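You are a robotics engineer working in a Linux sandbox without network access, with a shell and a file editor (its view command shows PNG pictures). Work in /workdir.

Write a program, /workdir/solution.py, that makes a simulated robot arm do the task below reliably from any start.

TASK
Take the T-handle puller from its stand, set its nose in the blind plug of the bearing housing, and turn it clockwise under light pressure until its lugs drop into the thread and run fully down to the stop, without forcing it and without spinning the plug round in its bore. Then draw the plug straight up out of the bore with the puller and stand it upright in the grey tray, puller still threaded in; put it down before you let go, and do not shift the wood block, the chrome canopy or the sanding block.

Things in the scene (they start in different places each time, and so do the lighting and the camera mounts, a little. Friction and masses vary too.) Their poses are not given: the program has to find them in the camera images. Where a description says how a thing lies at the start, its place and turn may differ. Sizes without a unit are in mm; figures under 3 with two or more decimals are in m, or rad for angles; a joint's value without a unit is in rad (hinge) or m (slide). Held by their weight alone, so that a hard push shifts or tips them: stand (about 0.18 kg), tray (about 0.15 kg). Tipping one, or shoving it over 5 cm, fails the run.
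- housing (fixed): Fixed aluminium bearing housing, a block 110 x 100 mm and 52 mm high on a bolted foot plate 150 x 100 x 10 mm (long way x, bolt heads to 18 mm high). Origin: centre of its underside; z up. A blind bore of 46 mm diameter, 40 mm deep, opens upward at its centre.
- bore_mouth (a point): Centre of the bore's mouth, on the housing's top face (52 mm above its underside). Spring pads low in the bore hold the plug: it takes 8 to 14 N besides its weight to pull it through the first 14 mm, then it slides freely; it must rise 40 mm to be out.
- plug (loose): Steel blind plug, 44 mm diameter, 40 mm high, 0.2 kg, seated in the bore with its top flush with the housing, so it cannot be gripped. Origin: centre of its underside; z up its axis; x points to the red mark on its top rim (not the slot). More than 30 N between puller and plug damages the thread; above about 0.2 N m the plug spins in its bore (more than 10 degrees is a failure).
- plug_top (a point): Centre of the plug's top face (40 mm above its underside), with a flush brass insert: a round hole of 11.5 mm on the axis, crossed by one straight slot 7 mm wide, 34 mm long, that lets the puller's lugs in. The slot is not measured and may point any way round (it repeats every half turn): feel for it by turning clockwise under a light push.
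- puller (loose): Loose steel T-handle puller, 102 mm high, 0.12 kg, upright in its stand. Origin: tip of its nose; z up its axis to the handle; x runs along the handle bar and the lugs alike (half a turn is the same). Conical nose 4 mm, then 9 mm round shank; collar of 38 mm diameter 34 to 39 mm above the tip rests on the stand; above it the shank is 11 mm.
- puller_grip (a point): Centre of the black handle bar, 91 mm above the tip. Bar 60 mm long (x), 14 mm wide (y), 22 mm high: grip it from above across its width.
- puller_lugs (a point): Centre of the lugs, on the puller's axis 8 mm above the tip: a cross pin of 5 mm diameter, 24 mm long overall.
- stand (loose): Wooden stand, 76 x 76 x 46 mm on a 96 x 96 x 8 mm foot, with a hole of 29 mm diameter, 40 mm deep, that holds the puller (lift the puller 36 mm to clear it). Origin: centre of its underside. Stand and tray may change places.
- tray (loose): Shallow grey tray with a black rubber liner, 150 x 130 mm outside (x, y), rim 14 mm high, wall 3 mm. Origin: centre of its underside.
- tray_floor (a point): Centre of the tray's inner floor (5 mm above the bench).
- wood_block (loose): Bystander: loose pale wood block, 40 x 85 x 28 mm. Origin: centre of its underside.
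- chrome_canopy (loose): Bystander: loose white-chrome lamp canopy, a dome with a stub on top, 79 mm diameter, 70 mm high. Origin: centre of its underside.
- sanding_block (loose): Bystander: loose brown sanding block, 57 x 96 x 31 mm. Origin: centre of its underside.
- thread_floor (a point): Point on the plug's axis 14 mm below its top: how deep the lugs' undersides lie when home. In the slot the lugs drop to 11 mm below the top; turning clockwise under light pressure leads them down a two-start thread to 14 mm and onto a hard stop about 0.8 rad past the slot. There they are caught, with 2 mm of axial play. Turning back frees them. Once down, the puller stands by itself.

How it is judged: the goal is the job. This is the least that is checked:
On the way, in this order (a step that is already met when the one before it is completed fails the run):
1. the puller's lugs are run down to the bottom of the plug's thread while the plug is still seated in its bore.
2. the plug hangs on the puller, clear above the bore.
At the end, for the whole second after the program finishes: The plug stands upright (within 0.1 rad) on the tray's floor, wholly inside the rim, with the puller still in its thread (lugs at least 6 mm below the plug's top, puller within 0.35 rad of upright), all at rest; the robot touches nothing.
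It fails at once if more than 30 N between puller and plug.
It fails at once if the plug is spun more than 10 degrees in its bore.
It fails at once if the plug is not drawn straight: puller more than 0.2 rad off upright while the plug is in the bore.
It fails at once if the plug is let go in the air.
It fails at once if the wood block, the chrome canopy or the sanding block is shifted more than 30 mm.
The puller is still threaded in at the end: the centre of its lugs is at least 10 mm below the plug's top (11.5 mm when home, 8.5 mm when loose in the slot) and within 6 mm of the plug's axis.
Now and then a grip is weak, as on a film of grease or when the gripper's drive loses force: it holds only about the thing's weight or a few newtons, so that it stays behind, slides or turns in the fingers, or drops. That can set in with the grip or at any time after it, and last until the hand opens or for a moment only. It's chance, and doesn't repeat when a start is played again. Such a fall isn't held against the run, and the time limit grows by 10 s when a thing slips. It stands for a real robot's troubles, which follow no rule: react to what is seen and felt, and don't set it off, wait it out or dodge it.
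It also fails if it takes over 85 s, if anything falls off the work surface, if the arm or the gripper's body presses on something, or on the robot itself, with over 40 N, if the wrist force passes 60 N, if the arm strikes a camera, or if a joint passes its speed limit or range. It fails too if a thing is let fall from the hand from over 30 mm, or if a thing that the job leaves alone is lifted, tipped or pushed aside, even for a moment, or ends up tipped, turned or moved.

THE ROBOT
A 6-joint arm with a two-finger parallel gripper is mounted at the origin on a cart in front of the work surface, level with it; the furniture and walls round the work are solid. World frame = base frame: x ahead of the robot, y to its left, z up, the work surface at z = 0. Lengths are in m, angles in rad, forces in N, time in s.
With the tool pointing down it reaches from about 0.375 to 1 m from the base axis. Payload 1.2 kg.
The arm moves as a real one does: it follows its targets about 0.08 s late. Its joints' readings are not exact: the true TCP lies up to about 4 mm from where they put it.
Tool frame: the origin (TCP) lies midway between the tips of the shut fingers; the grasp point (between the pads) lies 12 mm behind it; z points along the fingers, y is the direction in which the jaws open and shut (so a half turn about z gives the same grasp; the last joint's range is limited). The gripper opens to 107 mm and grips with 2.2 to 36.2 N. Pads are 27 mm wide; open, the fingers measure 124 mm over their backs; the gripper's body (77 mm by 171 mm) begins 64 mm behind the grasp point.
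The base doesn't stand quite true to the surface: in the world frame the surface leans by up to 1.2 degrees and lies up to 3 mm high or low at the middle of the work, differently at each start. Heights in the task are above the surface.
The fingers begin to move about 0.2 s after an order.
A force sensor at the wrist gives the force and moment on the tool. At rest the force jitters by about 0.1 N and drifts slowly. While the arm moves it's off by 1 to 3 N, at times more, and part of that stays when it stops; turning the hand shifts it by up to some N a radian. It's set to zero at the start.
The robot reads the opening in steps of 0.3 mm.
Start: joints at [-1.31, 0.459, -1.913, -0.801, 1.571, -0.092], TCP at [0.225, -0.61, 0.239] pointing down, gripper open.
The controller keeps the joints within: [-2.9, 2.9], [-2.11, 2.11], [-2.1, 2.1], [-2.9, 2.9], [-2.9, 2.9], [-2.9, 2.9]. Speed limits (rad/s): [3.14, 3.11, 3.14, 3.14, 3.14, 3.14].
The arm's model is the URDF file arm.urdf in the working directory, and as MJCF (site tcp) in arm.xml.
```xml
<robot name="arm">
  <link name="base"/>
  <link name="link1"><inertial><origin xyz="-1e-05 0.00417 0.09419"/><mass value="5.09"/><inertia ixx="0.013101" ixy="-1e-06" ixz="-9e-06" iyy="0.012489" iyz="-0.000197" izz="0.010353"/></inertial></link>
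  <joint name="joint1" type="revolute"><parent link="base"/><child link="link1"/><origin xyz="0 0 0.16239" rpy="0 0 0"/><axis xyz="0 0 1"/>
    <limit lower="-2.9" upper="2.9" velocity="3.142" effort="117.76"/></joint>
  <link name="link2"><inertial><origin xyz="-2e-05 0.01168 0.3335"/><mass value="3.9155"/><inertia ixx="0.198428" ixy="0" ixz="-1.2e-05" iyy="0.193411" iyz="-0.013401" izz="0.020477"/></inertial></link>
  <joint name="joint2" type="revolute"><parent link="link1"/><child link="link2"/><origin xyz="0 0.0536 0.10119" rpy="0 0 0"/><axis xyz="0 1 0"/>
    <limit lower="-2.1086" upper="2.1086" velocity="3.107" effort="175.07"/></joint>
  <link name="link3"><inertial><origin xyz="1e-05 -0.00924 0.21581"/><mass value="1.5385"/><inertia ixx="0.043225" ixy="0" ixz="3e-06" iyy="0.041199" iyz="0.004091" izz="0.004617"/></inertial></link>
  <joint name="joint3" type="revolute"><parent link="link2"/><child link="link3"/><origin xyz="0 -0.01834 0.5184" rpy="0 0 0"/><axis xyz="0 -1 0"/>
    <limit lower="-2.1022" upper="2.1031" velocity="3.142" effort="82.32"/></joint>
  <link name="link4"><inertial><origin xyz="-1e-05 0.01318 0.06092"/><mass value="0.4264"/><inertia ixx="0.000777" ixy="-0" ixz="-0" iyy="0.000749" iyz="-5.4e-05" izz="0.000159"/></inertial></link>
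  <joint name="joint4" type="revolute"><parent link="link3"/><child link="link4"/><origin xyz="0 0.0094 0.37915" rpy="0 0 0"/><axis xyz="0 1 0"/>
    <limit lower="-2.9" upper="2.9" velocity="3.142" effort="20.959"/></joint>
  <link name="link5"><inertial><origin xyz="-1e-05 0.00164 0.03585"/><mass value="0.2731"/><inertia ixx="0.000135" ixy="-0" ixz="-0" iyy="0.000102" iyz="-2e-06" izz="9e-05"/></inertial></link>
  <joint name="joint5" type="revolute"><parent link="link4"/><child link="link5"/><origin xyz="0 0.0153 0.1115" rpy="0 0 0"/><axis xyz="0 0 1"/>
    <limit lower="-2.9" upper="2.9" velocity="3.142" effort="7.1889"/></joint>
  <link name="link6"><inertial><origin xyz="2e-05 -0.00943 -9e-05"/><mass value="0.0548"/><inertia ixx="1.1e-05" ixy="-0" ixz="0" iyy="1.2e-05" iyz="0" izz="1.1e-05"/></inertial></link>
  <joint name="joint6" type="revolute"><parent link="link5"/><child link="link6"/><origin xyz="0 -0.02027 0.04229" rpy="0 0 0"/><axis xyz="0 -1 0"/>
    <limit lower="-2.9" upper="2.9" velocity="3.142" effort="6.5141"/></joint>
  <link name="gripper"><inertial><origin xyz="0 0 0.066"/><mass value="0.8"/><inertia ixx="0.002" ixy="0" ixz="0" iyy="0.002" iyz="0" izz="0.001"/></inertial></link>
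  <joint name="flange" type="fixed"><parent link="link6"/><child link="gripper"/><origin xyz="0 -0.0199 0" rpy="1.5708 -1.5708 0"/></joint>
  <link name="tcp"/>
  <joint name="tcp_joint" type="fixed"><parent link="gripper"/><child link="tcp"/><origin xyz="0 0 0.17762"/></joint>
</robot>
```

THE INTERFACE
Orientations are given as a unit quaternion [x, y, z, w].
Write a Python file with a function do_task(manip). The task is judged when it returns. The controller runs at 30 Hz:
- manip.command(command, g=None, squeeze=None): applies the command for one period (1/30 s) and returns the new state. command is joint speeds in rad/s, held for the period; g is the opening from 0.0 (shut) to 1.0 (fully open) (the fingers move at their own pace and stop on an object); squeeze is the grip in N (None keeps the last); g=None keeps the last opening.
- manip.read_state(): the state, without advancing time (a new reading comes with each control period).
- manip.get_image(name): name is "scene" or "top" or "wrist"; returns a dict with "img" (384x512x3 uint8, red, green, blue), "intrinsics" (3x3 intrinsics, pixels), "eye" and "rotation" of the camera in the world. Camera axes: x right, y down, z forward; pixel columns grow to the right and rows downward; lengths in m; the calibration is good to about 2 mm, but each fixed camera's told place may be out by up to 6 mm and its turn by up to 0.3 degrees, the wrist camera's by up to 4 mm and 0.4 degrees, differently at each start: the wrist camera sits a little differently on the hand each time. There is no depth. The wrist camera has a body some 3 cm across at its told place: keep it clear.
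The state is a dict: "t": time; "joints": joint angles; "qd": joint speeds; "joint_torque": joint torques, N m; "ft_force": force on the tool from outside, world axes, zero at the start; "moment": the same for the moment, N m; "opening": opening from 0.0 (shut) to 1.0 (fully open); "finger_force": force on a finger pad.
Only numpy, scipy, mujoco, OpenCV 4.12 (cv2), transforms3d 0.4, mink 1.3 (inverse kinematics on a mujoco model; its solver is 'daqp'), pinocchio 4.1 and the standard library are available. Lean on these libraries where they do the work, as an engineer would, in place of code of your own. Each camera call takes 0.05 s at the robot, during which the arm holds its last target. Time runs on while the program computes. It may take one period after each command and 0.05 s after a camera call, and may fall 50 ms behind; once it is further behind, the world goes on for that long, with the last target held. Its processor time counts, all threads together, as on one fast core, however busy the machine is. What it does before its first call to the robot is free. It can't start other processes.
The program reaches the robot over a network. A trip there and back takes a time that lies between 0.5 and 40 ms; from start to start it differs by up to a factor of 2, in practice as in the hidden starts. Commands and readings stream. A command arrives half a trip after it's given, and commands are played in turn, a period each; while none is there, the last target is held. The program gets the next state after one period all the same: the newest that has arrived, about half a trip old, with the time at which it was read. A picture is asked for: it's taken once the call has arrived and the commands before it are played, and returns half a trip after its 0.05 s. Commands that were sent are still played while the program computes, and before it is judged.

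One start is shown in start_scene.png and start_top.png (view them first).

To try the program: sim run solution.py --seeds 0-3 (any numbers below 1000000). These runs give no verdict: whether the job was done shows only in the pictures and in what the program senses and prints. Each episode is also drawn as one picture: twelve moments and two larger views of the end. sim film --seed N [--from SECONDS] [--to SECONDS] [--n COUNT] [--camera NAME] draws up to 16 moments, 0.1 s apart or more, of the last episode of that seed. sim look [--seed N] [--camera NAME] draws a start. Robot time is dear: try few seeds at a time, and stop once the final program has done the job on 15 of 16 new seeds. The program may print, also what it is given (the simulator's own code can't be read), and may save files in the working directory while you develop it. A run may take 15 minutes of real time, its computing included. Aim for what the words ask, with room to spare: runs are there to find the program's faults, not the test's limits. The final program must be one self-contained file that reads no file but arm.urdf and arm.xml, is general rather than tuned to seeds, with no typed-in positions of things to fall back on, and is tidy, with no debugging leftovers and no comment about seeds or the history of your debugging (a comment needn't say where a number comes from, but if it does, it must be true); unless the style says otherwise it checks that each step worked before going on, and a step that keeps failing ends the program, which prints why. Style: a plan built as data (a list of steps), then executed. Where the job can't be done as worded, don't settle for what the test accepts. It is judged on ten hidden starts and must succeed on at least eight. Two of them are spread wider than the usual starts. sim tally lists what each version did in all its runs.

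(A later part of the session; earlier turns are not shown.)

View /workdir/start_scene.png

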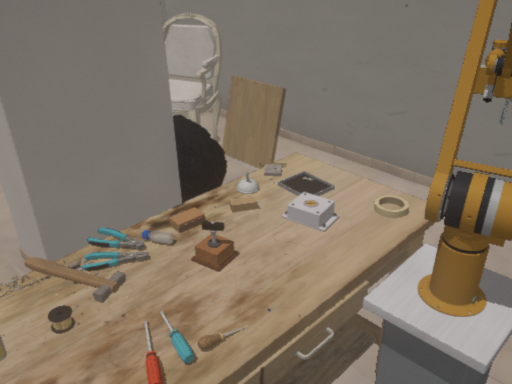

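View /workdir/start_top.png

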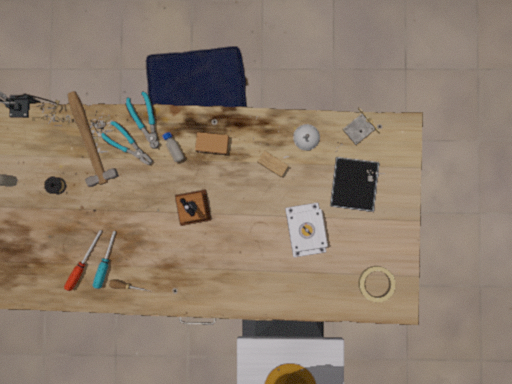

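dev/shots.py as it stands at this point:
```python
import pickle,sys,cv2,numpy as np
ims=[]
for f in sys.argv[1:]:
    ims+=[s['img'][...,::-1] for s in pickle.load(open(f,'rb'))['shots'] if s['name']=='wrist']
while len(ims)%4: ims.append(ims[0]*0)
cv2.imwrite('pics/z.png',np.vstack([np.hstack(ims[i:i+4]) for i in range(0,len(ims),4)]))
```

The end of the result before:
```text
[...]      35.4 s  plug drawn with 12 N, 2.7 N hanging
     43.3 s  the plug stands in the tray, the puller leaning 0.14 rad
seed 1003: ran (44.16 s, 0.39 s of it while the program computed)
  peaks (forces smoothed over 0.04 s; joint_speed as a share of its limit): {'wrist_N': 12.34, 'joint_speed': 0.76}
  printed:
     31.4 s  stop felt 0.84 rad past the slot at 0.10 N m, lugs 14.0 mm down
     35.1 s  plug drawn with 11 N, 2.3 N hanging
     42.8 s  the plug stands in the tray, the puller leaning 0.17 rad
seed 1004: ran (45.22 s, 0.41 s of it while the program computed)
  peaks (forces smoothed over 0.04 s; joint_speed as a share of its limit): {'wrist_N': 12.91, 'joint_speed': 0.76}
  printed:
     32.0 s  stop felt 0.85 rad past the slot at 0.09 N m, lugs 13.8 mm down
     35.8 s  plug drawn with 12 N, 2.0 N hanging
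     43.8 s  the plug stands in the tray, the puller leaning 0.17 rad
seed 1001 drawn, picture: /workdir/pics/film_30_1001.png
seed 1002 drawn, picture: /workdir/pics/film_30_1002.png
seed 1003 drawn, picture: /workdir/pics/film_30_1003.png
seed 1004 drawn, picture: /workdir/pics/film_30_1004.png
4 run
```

```bash
cd /workdir; grep -n "^class \|^def \|    def " solution.py | awk '{print $1,$2,$3}' | cut -c1-50 | column -c 200; sed -n 1,110p solution.py; sim run solution.py --seeds 1005-1010
```

```text
"""Thread a T-handle puller into a blind plug, draw the plug and stand it in the tray.

The job is the list PLAN at the end of this file. Each step checks its own result; a step that
fails sends the run back to an earlier one, and a step that keeps failing ends it.
Units are m, rad, N and s. A yaw is counted anticlockwise as seen from above.
"""
from collections import Counter, namedtuple
from copy import copy
from enum import IntEnum, auto
from itertools import product

import cv2
import mink
import mujoco
import numpy as np
from scipy.optimize import differential_evolution, least_squares
from scipy.spatial.transform import Rotation

cv2.setNumThreads(1)

DT = 1 / 30
UP = np.array([0.0, 0.0, 1.0])

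# The parts. Depths are those of the puller's tip below the plug's top.
HOUSING_TOP = 0.052
STAND_TOP = 0.046
TRAY_FLOOR = 0.005
PLUG_HEIGHT = 0.040
PLUG_WIDTH = 0.044
PULLER_HEIGHT = 0.102
COLLAR_HEIGHT = 0.034
BAR_WIDTH = 0.014
BAR_CENTRE = 0.091
SHANK_CENTRE = 0.058
SHANK_WIDTH = 0.011
LUG_CENTRE = 0.008
DEPTH_ON_TOP = 0.0055
DEPTH_IN_SLOT = 0.0165
DEPTH_HOME = 0.0195
THREAD_PLAY = 0.002
THREAD_TURN = 0.8

# The hand.
STROKE = 0.107
OPEN_GAP = 0.075        # leaves room for a puller that leans in its thread
GRIP_DEPTH = PULLER_HEIGHT - BAR_CENTRE + 0.012     # TCP below the top of the bar
SENSOR_TO_NOSE = 0.26
JOINT_RANGE = np.array([2.88, 2.09, 2.09, 2.885, 2.88, 2.88])
OUTWARD, FOLDED = "outward", "folded"   # the two ways the wrist can point the tool down

# How the job is done.
SQUEEZE = 35.0
FIRM = 0.8 * SQUEEZE
PUSH = 4.0
RUN_UP = 0.55           # turn before the slot at which the feeling for it starts
STOP_TORQUE = 0.10
PULL_LIMIT = 24.0
CLEARANCE = 0.085       # of a carried thing above the bench
OVERHEAD = 0.26         # TCP height at which the hand may be turned any way
TWIST_RANGE = (-2.2, 2.4)   # the part of the last joint's range used at the plug
SLIP = 0.002
MIN_EDGE = 60.0         # change of log brightness or hue per metre that counts as an edge
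TRIES = 4

# Holds for a fallen puller: the height above its tip and the width there, how far the fingertips
# reach past its axis, and the hand's slant towards the handle. A fall may unscrew the plug, so
# when the plug is on it is the plug that is held.
SideHold = namedtuple("SideHold", "height width reach slant")
BY_SHANK = SideHold(SHANK_CENTRE, SHANK_WIDTH, 0.006, 0.2)
BY_PLUG = SideHold(0.005, PLUG_WIDTH, 0.009, 0.65)


class Setback(Exception):
    """A step did not get its result."""


class Dropped(Setback):
    """The puller is no longer between the fingers."""


class GiveUp(Exception):
    """There is no way on."""


def heading(angle):
    return np.stack([np.cos(angle), np.sin(angle)], -1)


def level(angle):
    return np.array([np.cos(angle), np.sin(angle), 0.0])


def bearing(point):
    return np.arctan2(point[1], point[0])


def at_height(point, z):
    return np.array([point[0], point[1], z])


def half_turn(angle):
    """The angle modulo half a turn, between -pi/2 and pi/2."""
    return (angle + np.pi / 2) % np.pi - np.pi / 2


def unit(v):
    return v / (np.linalg.norm(v, axis=-1, keepdims=True) + 1e-9)


def dot(a, b):
seed 1005: ran (45.76 s, 0.37 s of it while the program computed)
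  peaks (forces smoothed over 0.04 s; joint_speed as a share of its limit): {'wrist_N': 14.48, 'joint_speed': 0.77}
  printed:
     32.5 s  stop felt 0.84 rad past the slot at 0.10 N m, lugs 13.9 mm down
     36.2 s  plug drawn with 14 N, 2.8 N hanging
     44.4 s  the plug stands in the tray, the puller leaning 0.15 rad
seed 1006: ran (43.76 s, 0.41 s of it while the program computed)
  peaks (forces smoothed over 0.04 s; joint_speed as a share of its limit): {'wrist_N': 13.02, 'joint_speed': 0.76}
  printed:
     31.8 s  stop felt 0.84 rad past the slot at 0.12 N m, lugs 14.0 mm down
     35.5 s  plug drawn with 12 N, 1.9 N hanging
     42.4 s  the plug stands in the tray, the puller leaning 0.18 rad
seed 1007: ran (43.1 s, 0.35 s of it while the program computed)
  peaks (forces smoothed over 0.04 s; joint_speed as a share of its limit): {'wrist_N': 15.51, 'joint_speed': 0.76}
  printed:
     30.6 s  stop felt 0.83 rad past the slot at 0.09 N m, lugs 13.9 mm down
     34.4 s  plug drawn with 15 N, 3.4 N hanging
     41.7 s  the plug stands in the tray, the puller leaning 0.15 rad
seed 1008: ran (43.41 s, 0.4 s of it while the program computed)
  peaks (forces smoothed over 0.04 s; joint_speed as a share of its limit): {'wrist_N': 11.37, 'joint_speed': 0.76}
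  printed:
     30.8 s  stop felt 0.85 rad past the slot at 0.09 N m, lugs 13.8 mm down
     34.6 s  plug drawn with 11 N, 2.2 N hanging
     42.0 s  the plug stands in the tray, the puller leaning 0.17 rad
seed 1009: ran (43.37 s, 0.37 s of it while the program computed)
  peaks (forces smoothed over 0.04 s; joint_speed as a share of its limit): {'wrist_N': 14.23, 'joint_speed': 0.76}
  printed:
     30.5 s  stop felt 0.85 rad past the slot at 0.11 N m, lugs 13.8 mm down
     34.3 s  plug drawn with 13 N, 2.7 N hanging
     42.0 s  the plug stands in the tray, the puller leaning 0.16 rad
seed 1010: ran (42.89 s, 0.36 s of it while the program computed)
  peaks (forces smoothed over 0.04 s; joint_speed as a share of its limit): {'wrist_N': 11.97, 'joint_speed': 0.77}
  printed:
     30.5 s  stop felt 0.84 rad past the slot at 0.11 N m, lugs 14.0 mm down
     34.3 s  plug drawn with 12 N, 2.9 N hanging
     41.5 s  the plug stands in the tray, the puller leaning 0.17 rad
seed 1005 drawn, picture: /workdir/pics/film_36_1005.png
seed 1006 drawn, picture: /workdir/pics/film_36_1006.png
seed 1007 drawn, picture: /workdir/pics/film_36_1007.png
seed 1008 drawn, picture: /workdir/pics/film_36_1008.png
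seed 1009 drawn, picture: /workdir/pics/film_36_1009.png
seed 1010 drawn, picture: /workdir/pics/film_36_1010.png
6 run
bash: column: command not found
```

```bash
cd /workdir; grep -n "^class \|^def \|    def " solution.py | awk '{printf "%s%s ", $1,($2=="def"?$3:$2)}' | sed 's/(self[^ ]*//g' | fold -w 200; echo; sim film --seed 1002 --from 40.5 --to 44.6 --n 16 --camera wrist; sim film --seed 1005 --from 41.6 --to 45.7 --n 16 --camera wrist
python3 - <<'E'
import cv2,numpy as np,glob
I=[cv2.resize(cv2.imread(glob.glob(f'pics/film_*_{s}.png')[0])[675:],None,fx=.55,fy=.55,interpolation=cv2.INTER_AREA) for s in range(1001,1011)]
I+=[I[0]*0]*2
cv2.imwrite('pics/z.png',np.vstack([np.hstack(I[i:i+3]) for i in range(0,12,3)]))
E
```

View /workdir/pics/part_6_1002.png

View /workdir/pics/z.png

```text
73:classSetback(Exception): 77:classDropped(Setback): 81:classGiveUp(Exception): 85:defheading(angle): 89:deflevel(angle): 93:defbearing(point): 97:defat_height(point, 101:defhalf_turn(angle): 106:def
unit(v): 110:defdot(a, 114:defapart(a, 119:defrequire(condition, 126:classView: 129:__init__ 135:project 140:classMap: 143:__init__ 154:best 158:sample 162:_offsets 166:ring 172:patch 179:circle 196:d
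efbench_map(view, 201:deffind_housing(view): 213:deffind_stand(view): 224:deffind_tray(view): 241:deftray_spots(view, 250:defsee_plug(view, 263:defsee_cap(view, 286:defbar_yaw(sightings): 292:strips(y
aw): 296:edge_sharpness(yaw): 304:defsee_plug_under(view, 315:defpuller_axes(poses): 320:defpuller_point(pose, 325:defoutline(poses, 351:defoutline_scorer(views, 359:score(poses): 375:defevolve(score,
 383:defsharpen_pose(views, 391:defblobs(views, 405:defsearch_pose(views, 420:classTriangulator: 423:__init__ 427:locate 432:errors(x): 447:correct 457:deftool_rotation(yaw): 462:defside_rotation(axis
, 469:defease(seconds): 474:deftwist_yaw(pos, 480:defnearest_yaw(yaw, 486:classArm: 489:__init__ 507:fk 512:ik 520:posture 525:reaches 531:tcp 535:gap 538:raw_wrench 541:wrench 546:mean_wrench 553:tar
e 556:send 566:step 570:wait 574:check_hold 578:swing 583:move 594:point_down 599:travel 613:is_clear 621:slanted_posture 638:glide 645:creep 656:comply 665:press 671:lower_until_touch 680:jaws 691:cl
ose 694:open 701:classStage(IntEnum): 714:classJob: 717:__init__ 740:bench 744:overhead 748:depth 751:tcp_height 754:report 757:look 761:wrist_for 767:check_grip 787:weak_grip 790:let_go 797:let_go_to
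_regrip 802:require_firm_grip 809:put_back 821:back_off 835:survey 857:measure_plug 880:measure_handle 914:grip 932:lift 944:carry_to_plug 957:set_nose 975:feel_for_slot 993:drop_into_slot 1013:run_do
wn 1036:draw_plug 1062:carry_to_tray 1071:set_down 1086:inspect 1104:after_drop 1117:stereo 1125:find_puller 1144:found_standing 1166:stand_up 1182:take_from_side 1206:seat_from_side 1234:withdraw 124
6:tighten 1258:defin_hand(stage): 1285:defdo_task(manip): 
picture: /workdir/pics/part_6_1002.png
picture: /workdir/pics/part_7_1005.png
```

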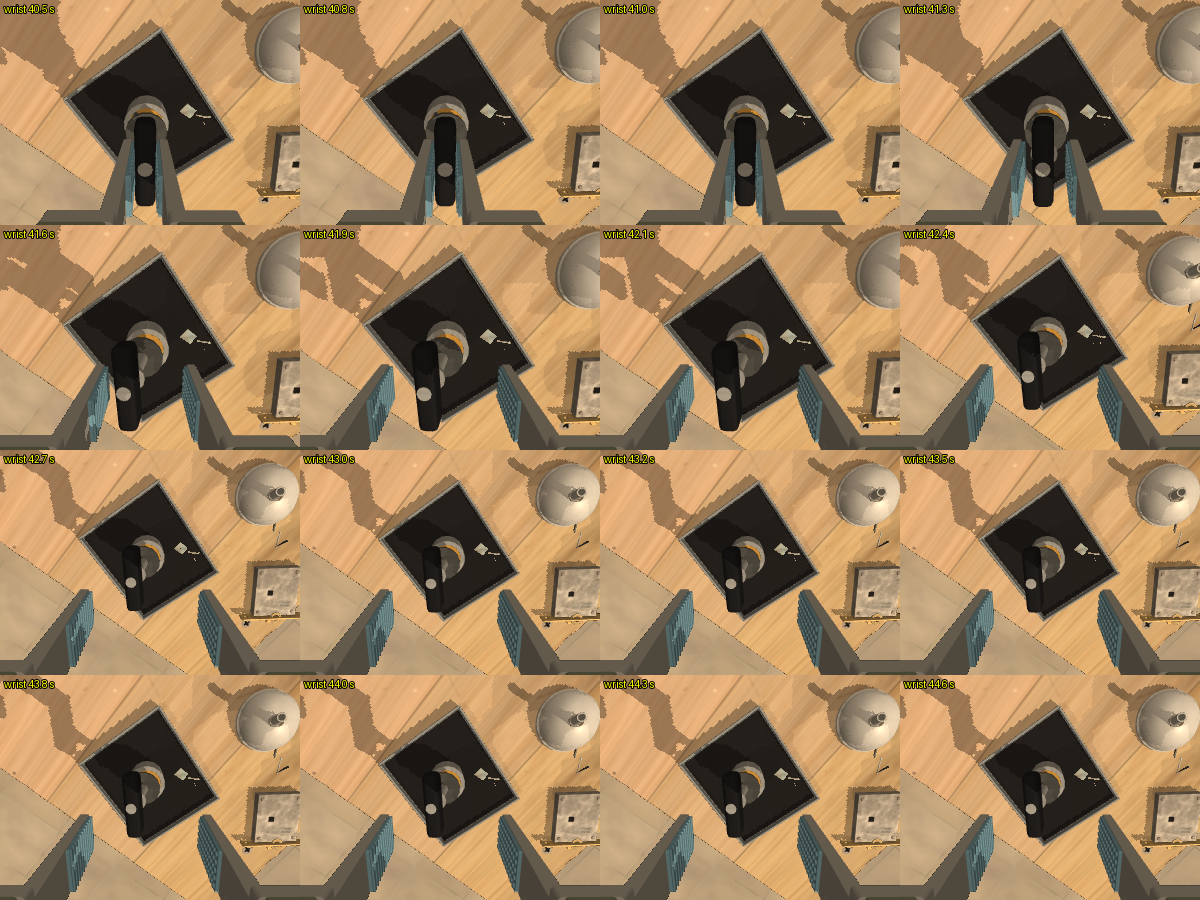

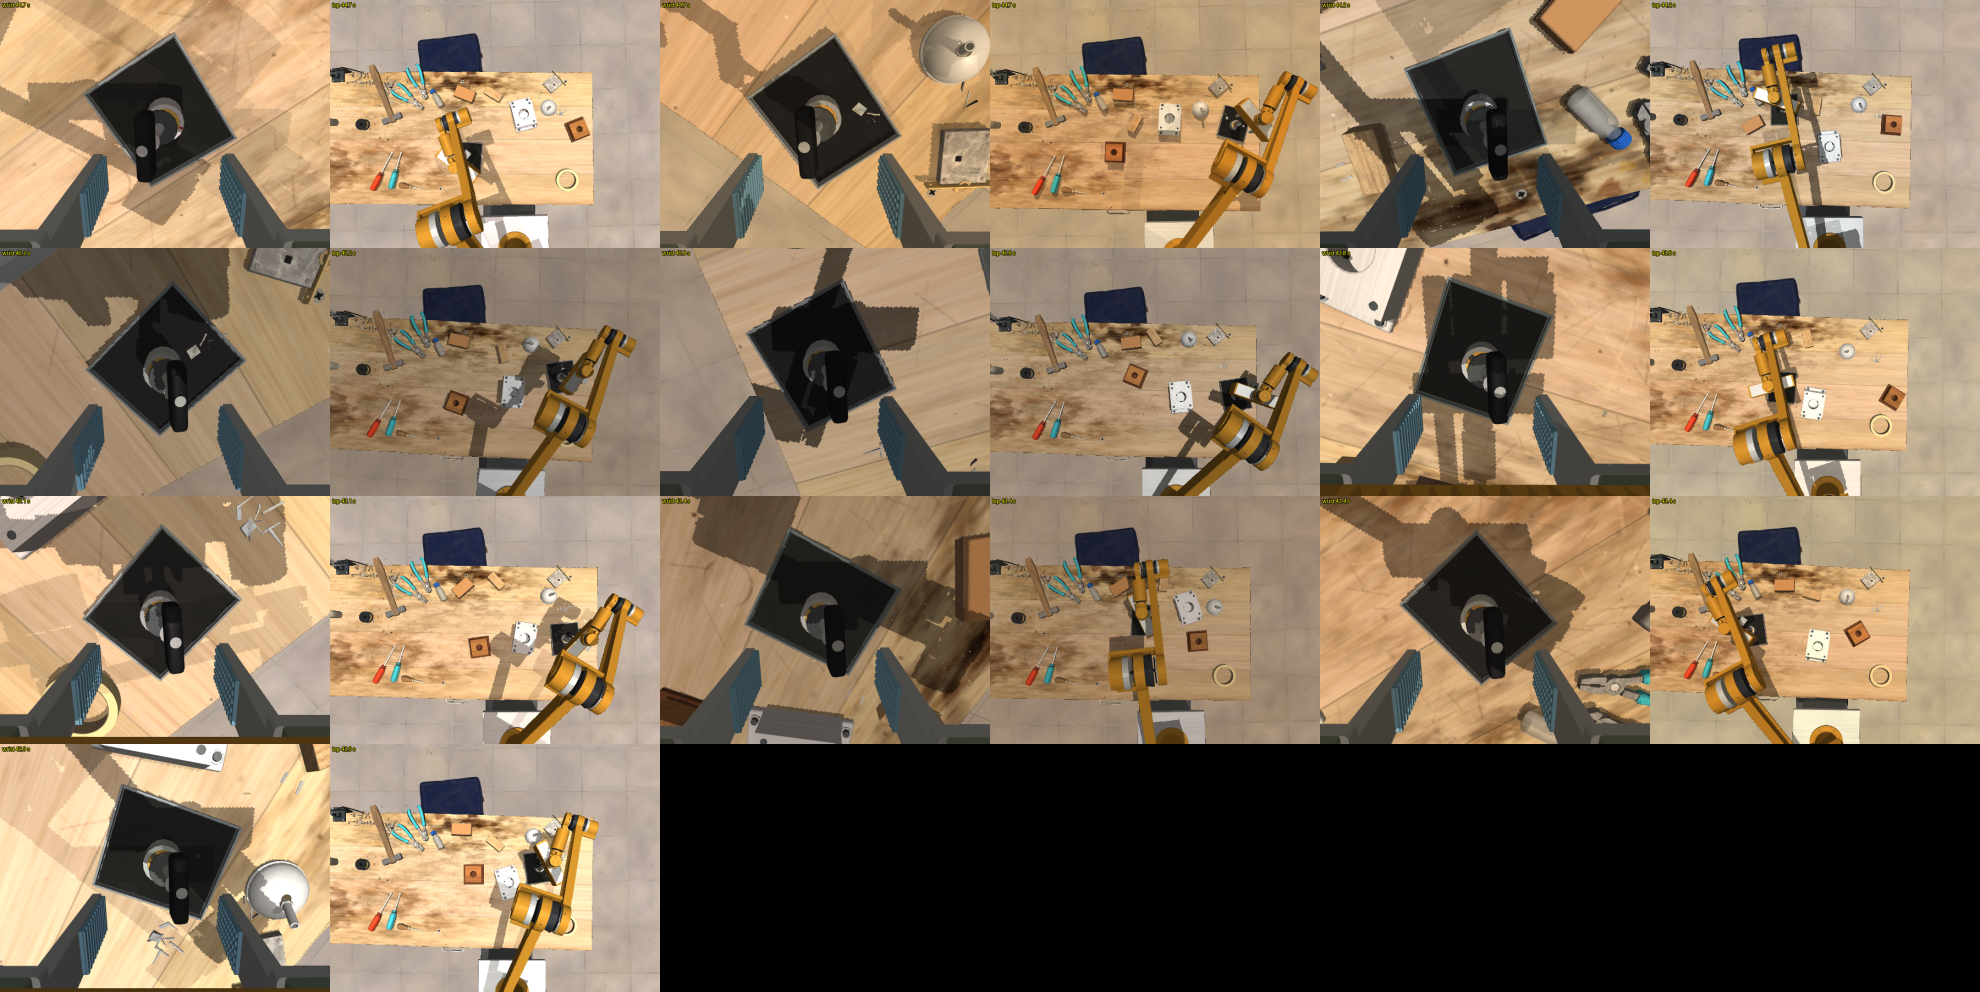

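```bash
cd /workdir; sim run solution.py --seeds 1011-1016; python3 - <<'E'
import cv2,numpy as np,glob
I=[cv2.resize(cv2.imread(glob.glob(f'pics/film_*_{s}.png')[0])[675:],None,fx=.7,fy=.7,interpolation=cv2.INTER_AREA) for s in range(1011,1017)]
cv2.imwrite('pics/z.png',np.vstack([np.hstack(I[i:i+2]) for i in range(0,6,2)]))
E
sim tally | tail -40
```

View /workdir/pics/z.png

```text
seed 1011: ran (43.23 s, 0.3 s of it while the program computed)
  peaks (forces smoothed over 0.04 s; joint_speed as a share of its limit): {'wrist_N': 14.46, 'joint_speed': 0.77}
  printed:
     30.8 s  stop felt 0.84 rad past the slot at 0.10 N m, lugs 14.0 mm down
     34.6 s  plug drawn with 14 N, 2.4 N hanging
     41.9 s  the plug stands in the tray, the puller leaning 0.17 rad
seed 1012: ran (45.83 s, 0.28 s of it while the program computed)
  peaks (forces smoothed over 0.04 s; joint_speed as a share of its limit): {'wrist_N': 14.91, 'joint_speed': 0.75}
  printed:
     32.9 s  stop felt 0.84 rad past the slot at 0.11 N m, lugs 13.9 mm down
     36.8 s  plug drawn with 14 N, 2.7 N hanging
     44.5 s  the plug stands in the tray, the puller leaning 0.02 rad
seed 1013: ran (44.28 s, 0.29 s of it while the program computed)
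  peaks (forces smoothed over 0.04 s; joint_speed as a share of its limit): {'wrist_N': 11.87, 'joint_speed': 0.76}
  printed:
     31.3 s  stop felt 0.85 rad past the slot at 0.11 N m, lugs 13.9 mm down
     35.0 s  plug drawn with 11 N, 1.9 N hanging
     42.9 s  the plug stands in the tray, the puller leaning 0.18 rad
seed 1014: ran (44.08 s, 0.29 s of it while the program computed)
  peaks (forces smoothed over 0.04 s; joint_speed as a share of its limit): {'wrist_N': 12.73, 'joint_speed': 0.77}
  printed:
     31.6 s  stop felt 0.83 rad past the slot at 0.09 N m, lugs 13.9 mm down
     35.4 s  plug drawn with 11 N, 2.1 N hanging
     42.7 s  the plug stands in the tray, the puller leaning 0.17 rad
seed 1015: ran (45.01 s, 0.37 s of it while the program computed)
  peaks (forces smoothed over 0.04 s; joint_speed as a share of its limit): {'wrist_N': 14.29, 'joint_speed': 0.76}
  printed:
     32.3 s  stop felt 0.83 rad past the slot at 0.09 N m, lugs 13.8 mm down
     36.1 s  plug drawn with 14 N, 2.3 N hanging
     43.6 s  the plug stands in the tray, the puller leaning 0.16 rad
seed 1016: ran (44.36 s, 0.37 s of it while the program computed)
  peaks (forces smoothed over 0.04 s; joint_speed as a share of its limit): {'wrist_N': 14.97, 'joint_speed': 0.76}
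  printed:
     31.8 s  stop felt 0.83 rad past the slot at 0.11 N m, lugs 14.0 mm down
     35.5 s  plug drawn with 14 N, 2.5 N hanging
     43.0 s  the plug stands in the tray, the puller leaning 0.19 rad
seed 1011 drawn, picture: /workdir/pics/film_42_1011.png
seed 1012 drawn, picture: /workdir/pics/film_42_1012.png
seed 1013 drawn, picture: /workdir/pics/film_42_1013.png
seed 1014 drawn, picture: /workdir/pics/film_42_1014.png
seed 1015 drawn, picture: /workdir/pics/film_42_1015.png
seed 1016 drawn, picture: /workdir/pics/film_42_1016.png
6 run
versions 1-8: 14 runs
version 9, probe.py: 1 runs, on seeds 8; peak wrist force 13 N, highest fall 66 mm, largest shift of a thing to be left alone 0 mm
version 10, probe.py: 1 runs, on seeds 11; peak wrist force 12 N, highest fall 57 mm, largest shift of a thing to be left alone 0 mm
version 11, probe.py: 1 runs, on seeds 5; peak wrist force 12 N, highest fall 2 mm, largest shift of a thing to be left alone 0 mm
version 12, probe.py: 1 runs, on seeds 4; peak wrist force 15 N, highest fall 9 mm, largest shift of a thing to be left alone 0 mm
version 13, probe.py: 1 runs, on seeds 16; peak wrist force 62 N, highest fall 56 mm, largest shift of a thing to be left alone 0 mm
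version 14, probe.py: 1 runs, on seeds 16; peak wrist force 15 N, highest fall 65 mm, largest shift of a thing to be left alone 0 mm
version 15, probe.py: 1 runs, on seeds 10; peak wrist force 12 N, highest fall 56 mm, largest shift of a thing to be left alone 0 mm
version 16, probe.py: 1 runs, on seeds 21; peak wrist force 13 N, highest fall 65 mm, largest shift of a thing to be left alone 0 mm
version 17, probe.py: 2 runs, on seeds 13,21; peak wrist force 13 N, highest fall 118 mm, largest shift of a thing to be left alone 0 mm
version 18, probe.py: 1 runs, on seeds 21; peak wrist force 13 N, highest fall 66 mm, largest shift of a thing to be left alone 0 mm
version 19, probe.py: 1 runs, on seeds 5; peak wrist force 12 N, highest fall 2 mm, largest shift of a thing to be left alone 0 mm
version 20, solution.py as it stands: 16 runs, on seeds 1001-1016; peak wrist force 16 N, highest fall 3 mm, largest shift of a thing to be left alone 0 mm
```

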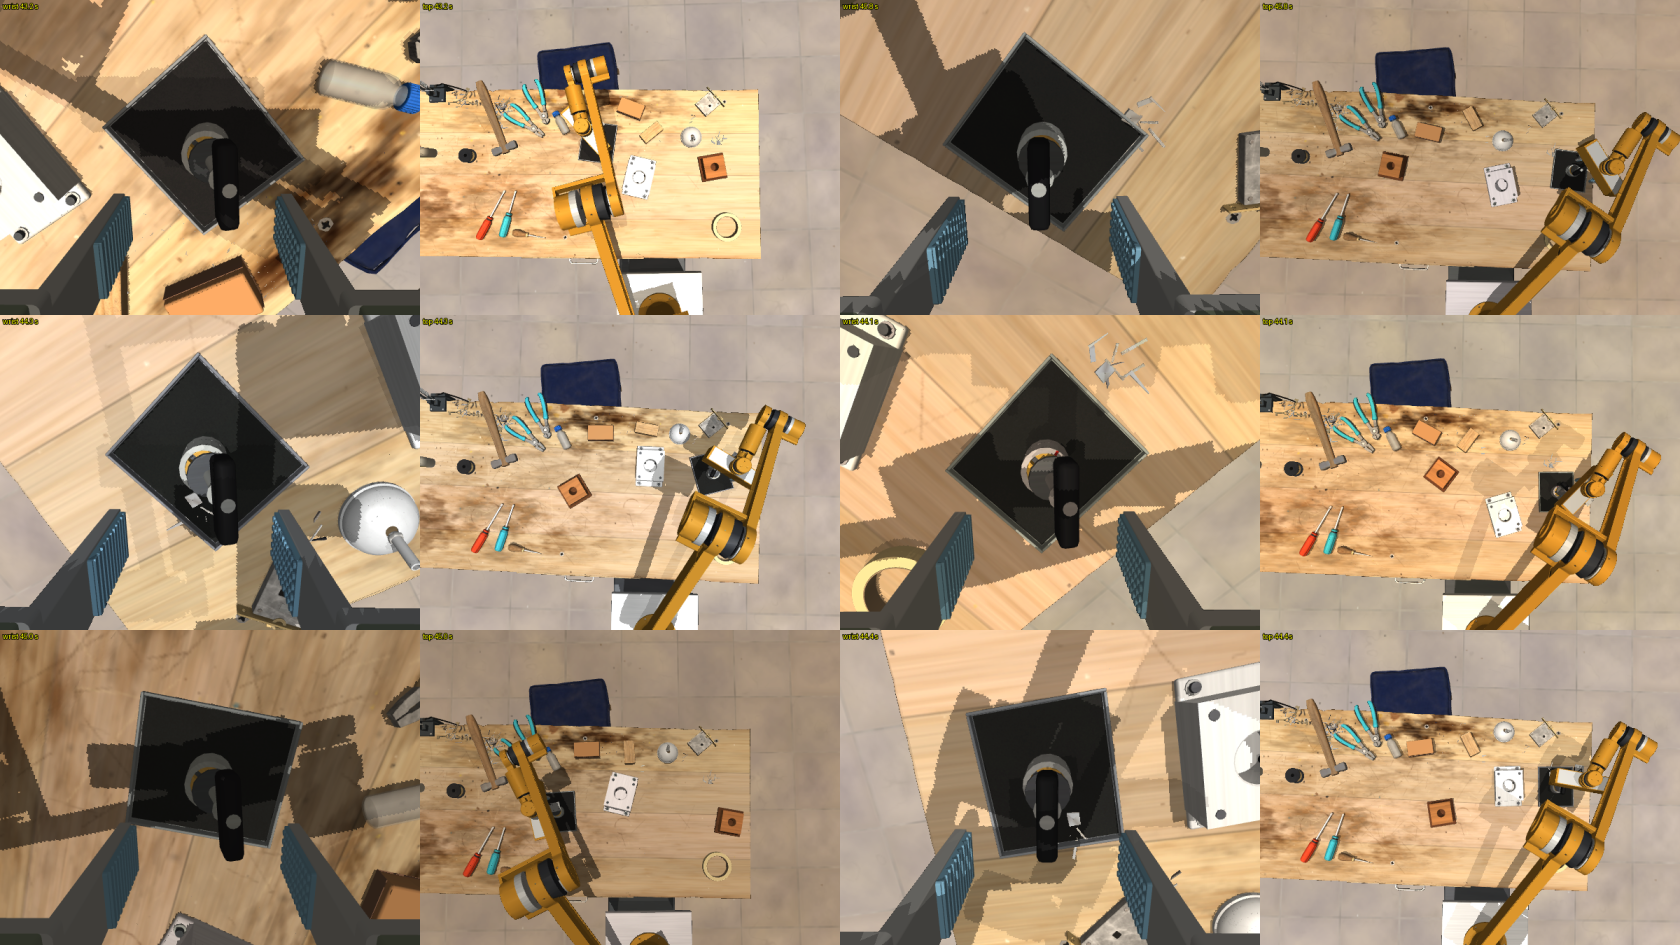

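```bash
cd /workdir; sim film --seed 1016 --from 40.5 --to 44.3 --n 12 --camera wrist; rm -f probe.py; ls
```

View /workdir/pics/part_8_1016.png

```text
picture: /workdir/pics/part_8_1016.png
arm.urdf
arm.xml
data
dev
pics
solution.py
start_scene.png
start_top.png
```

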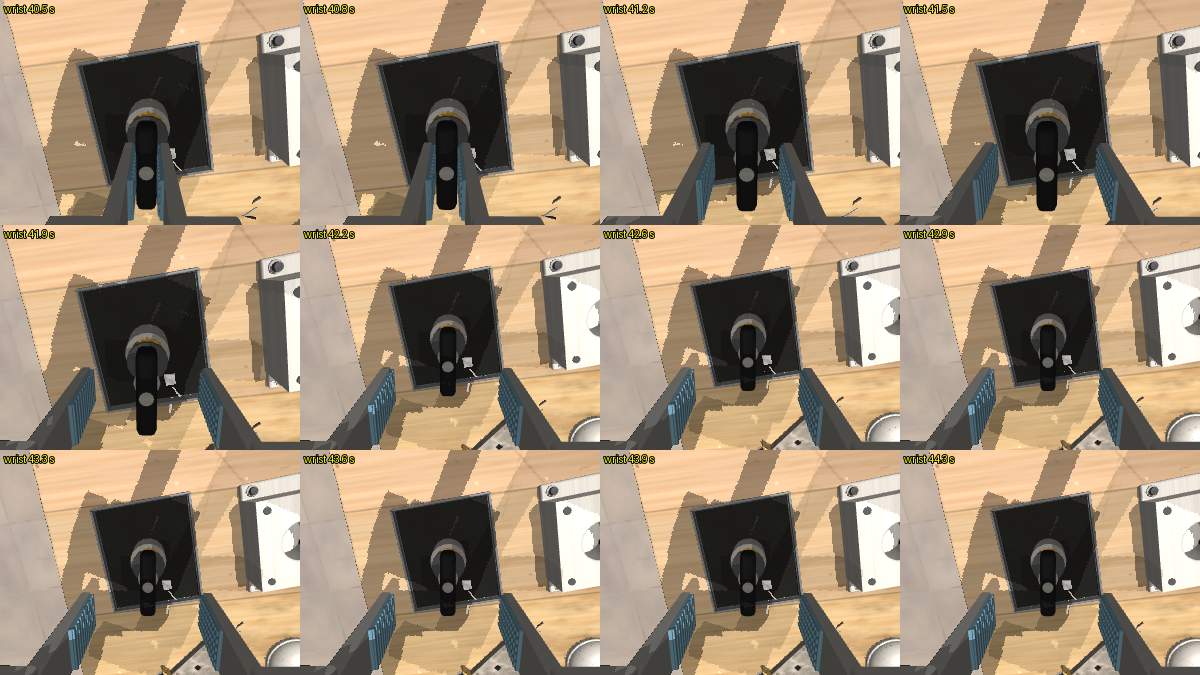

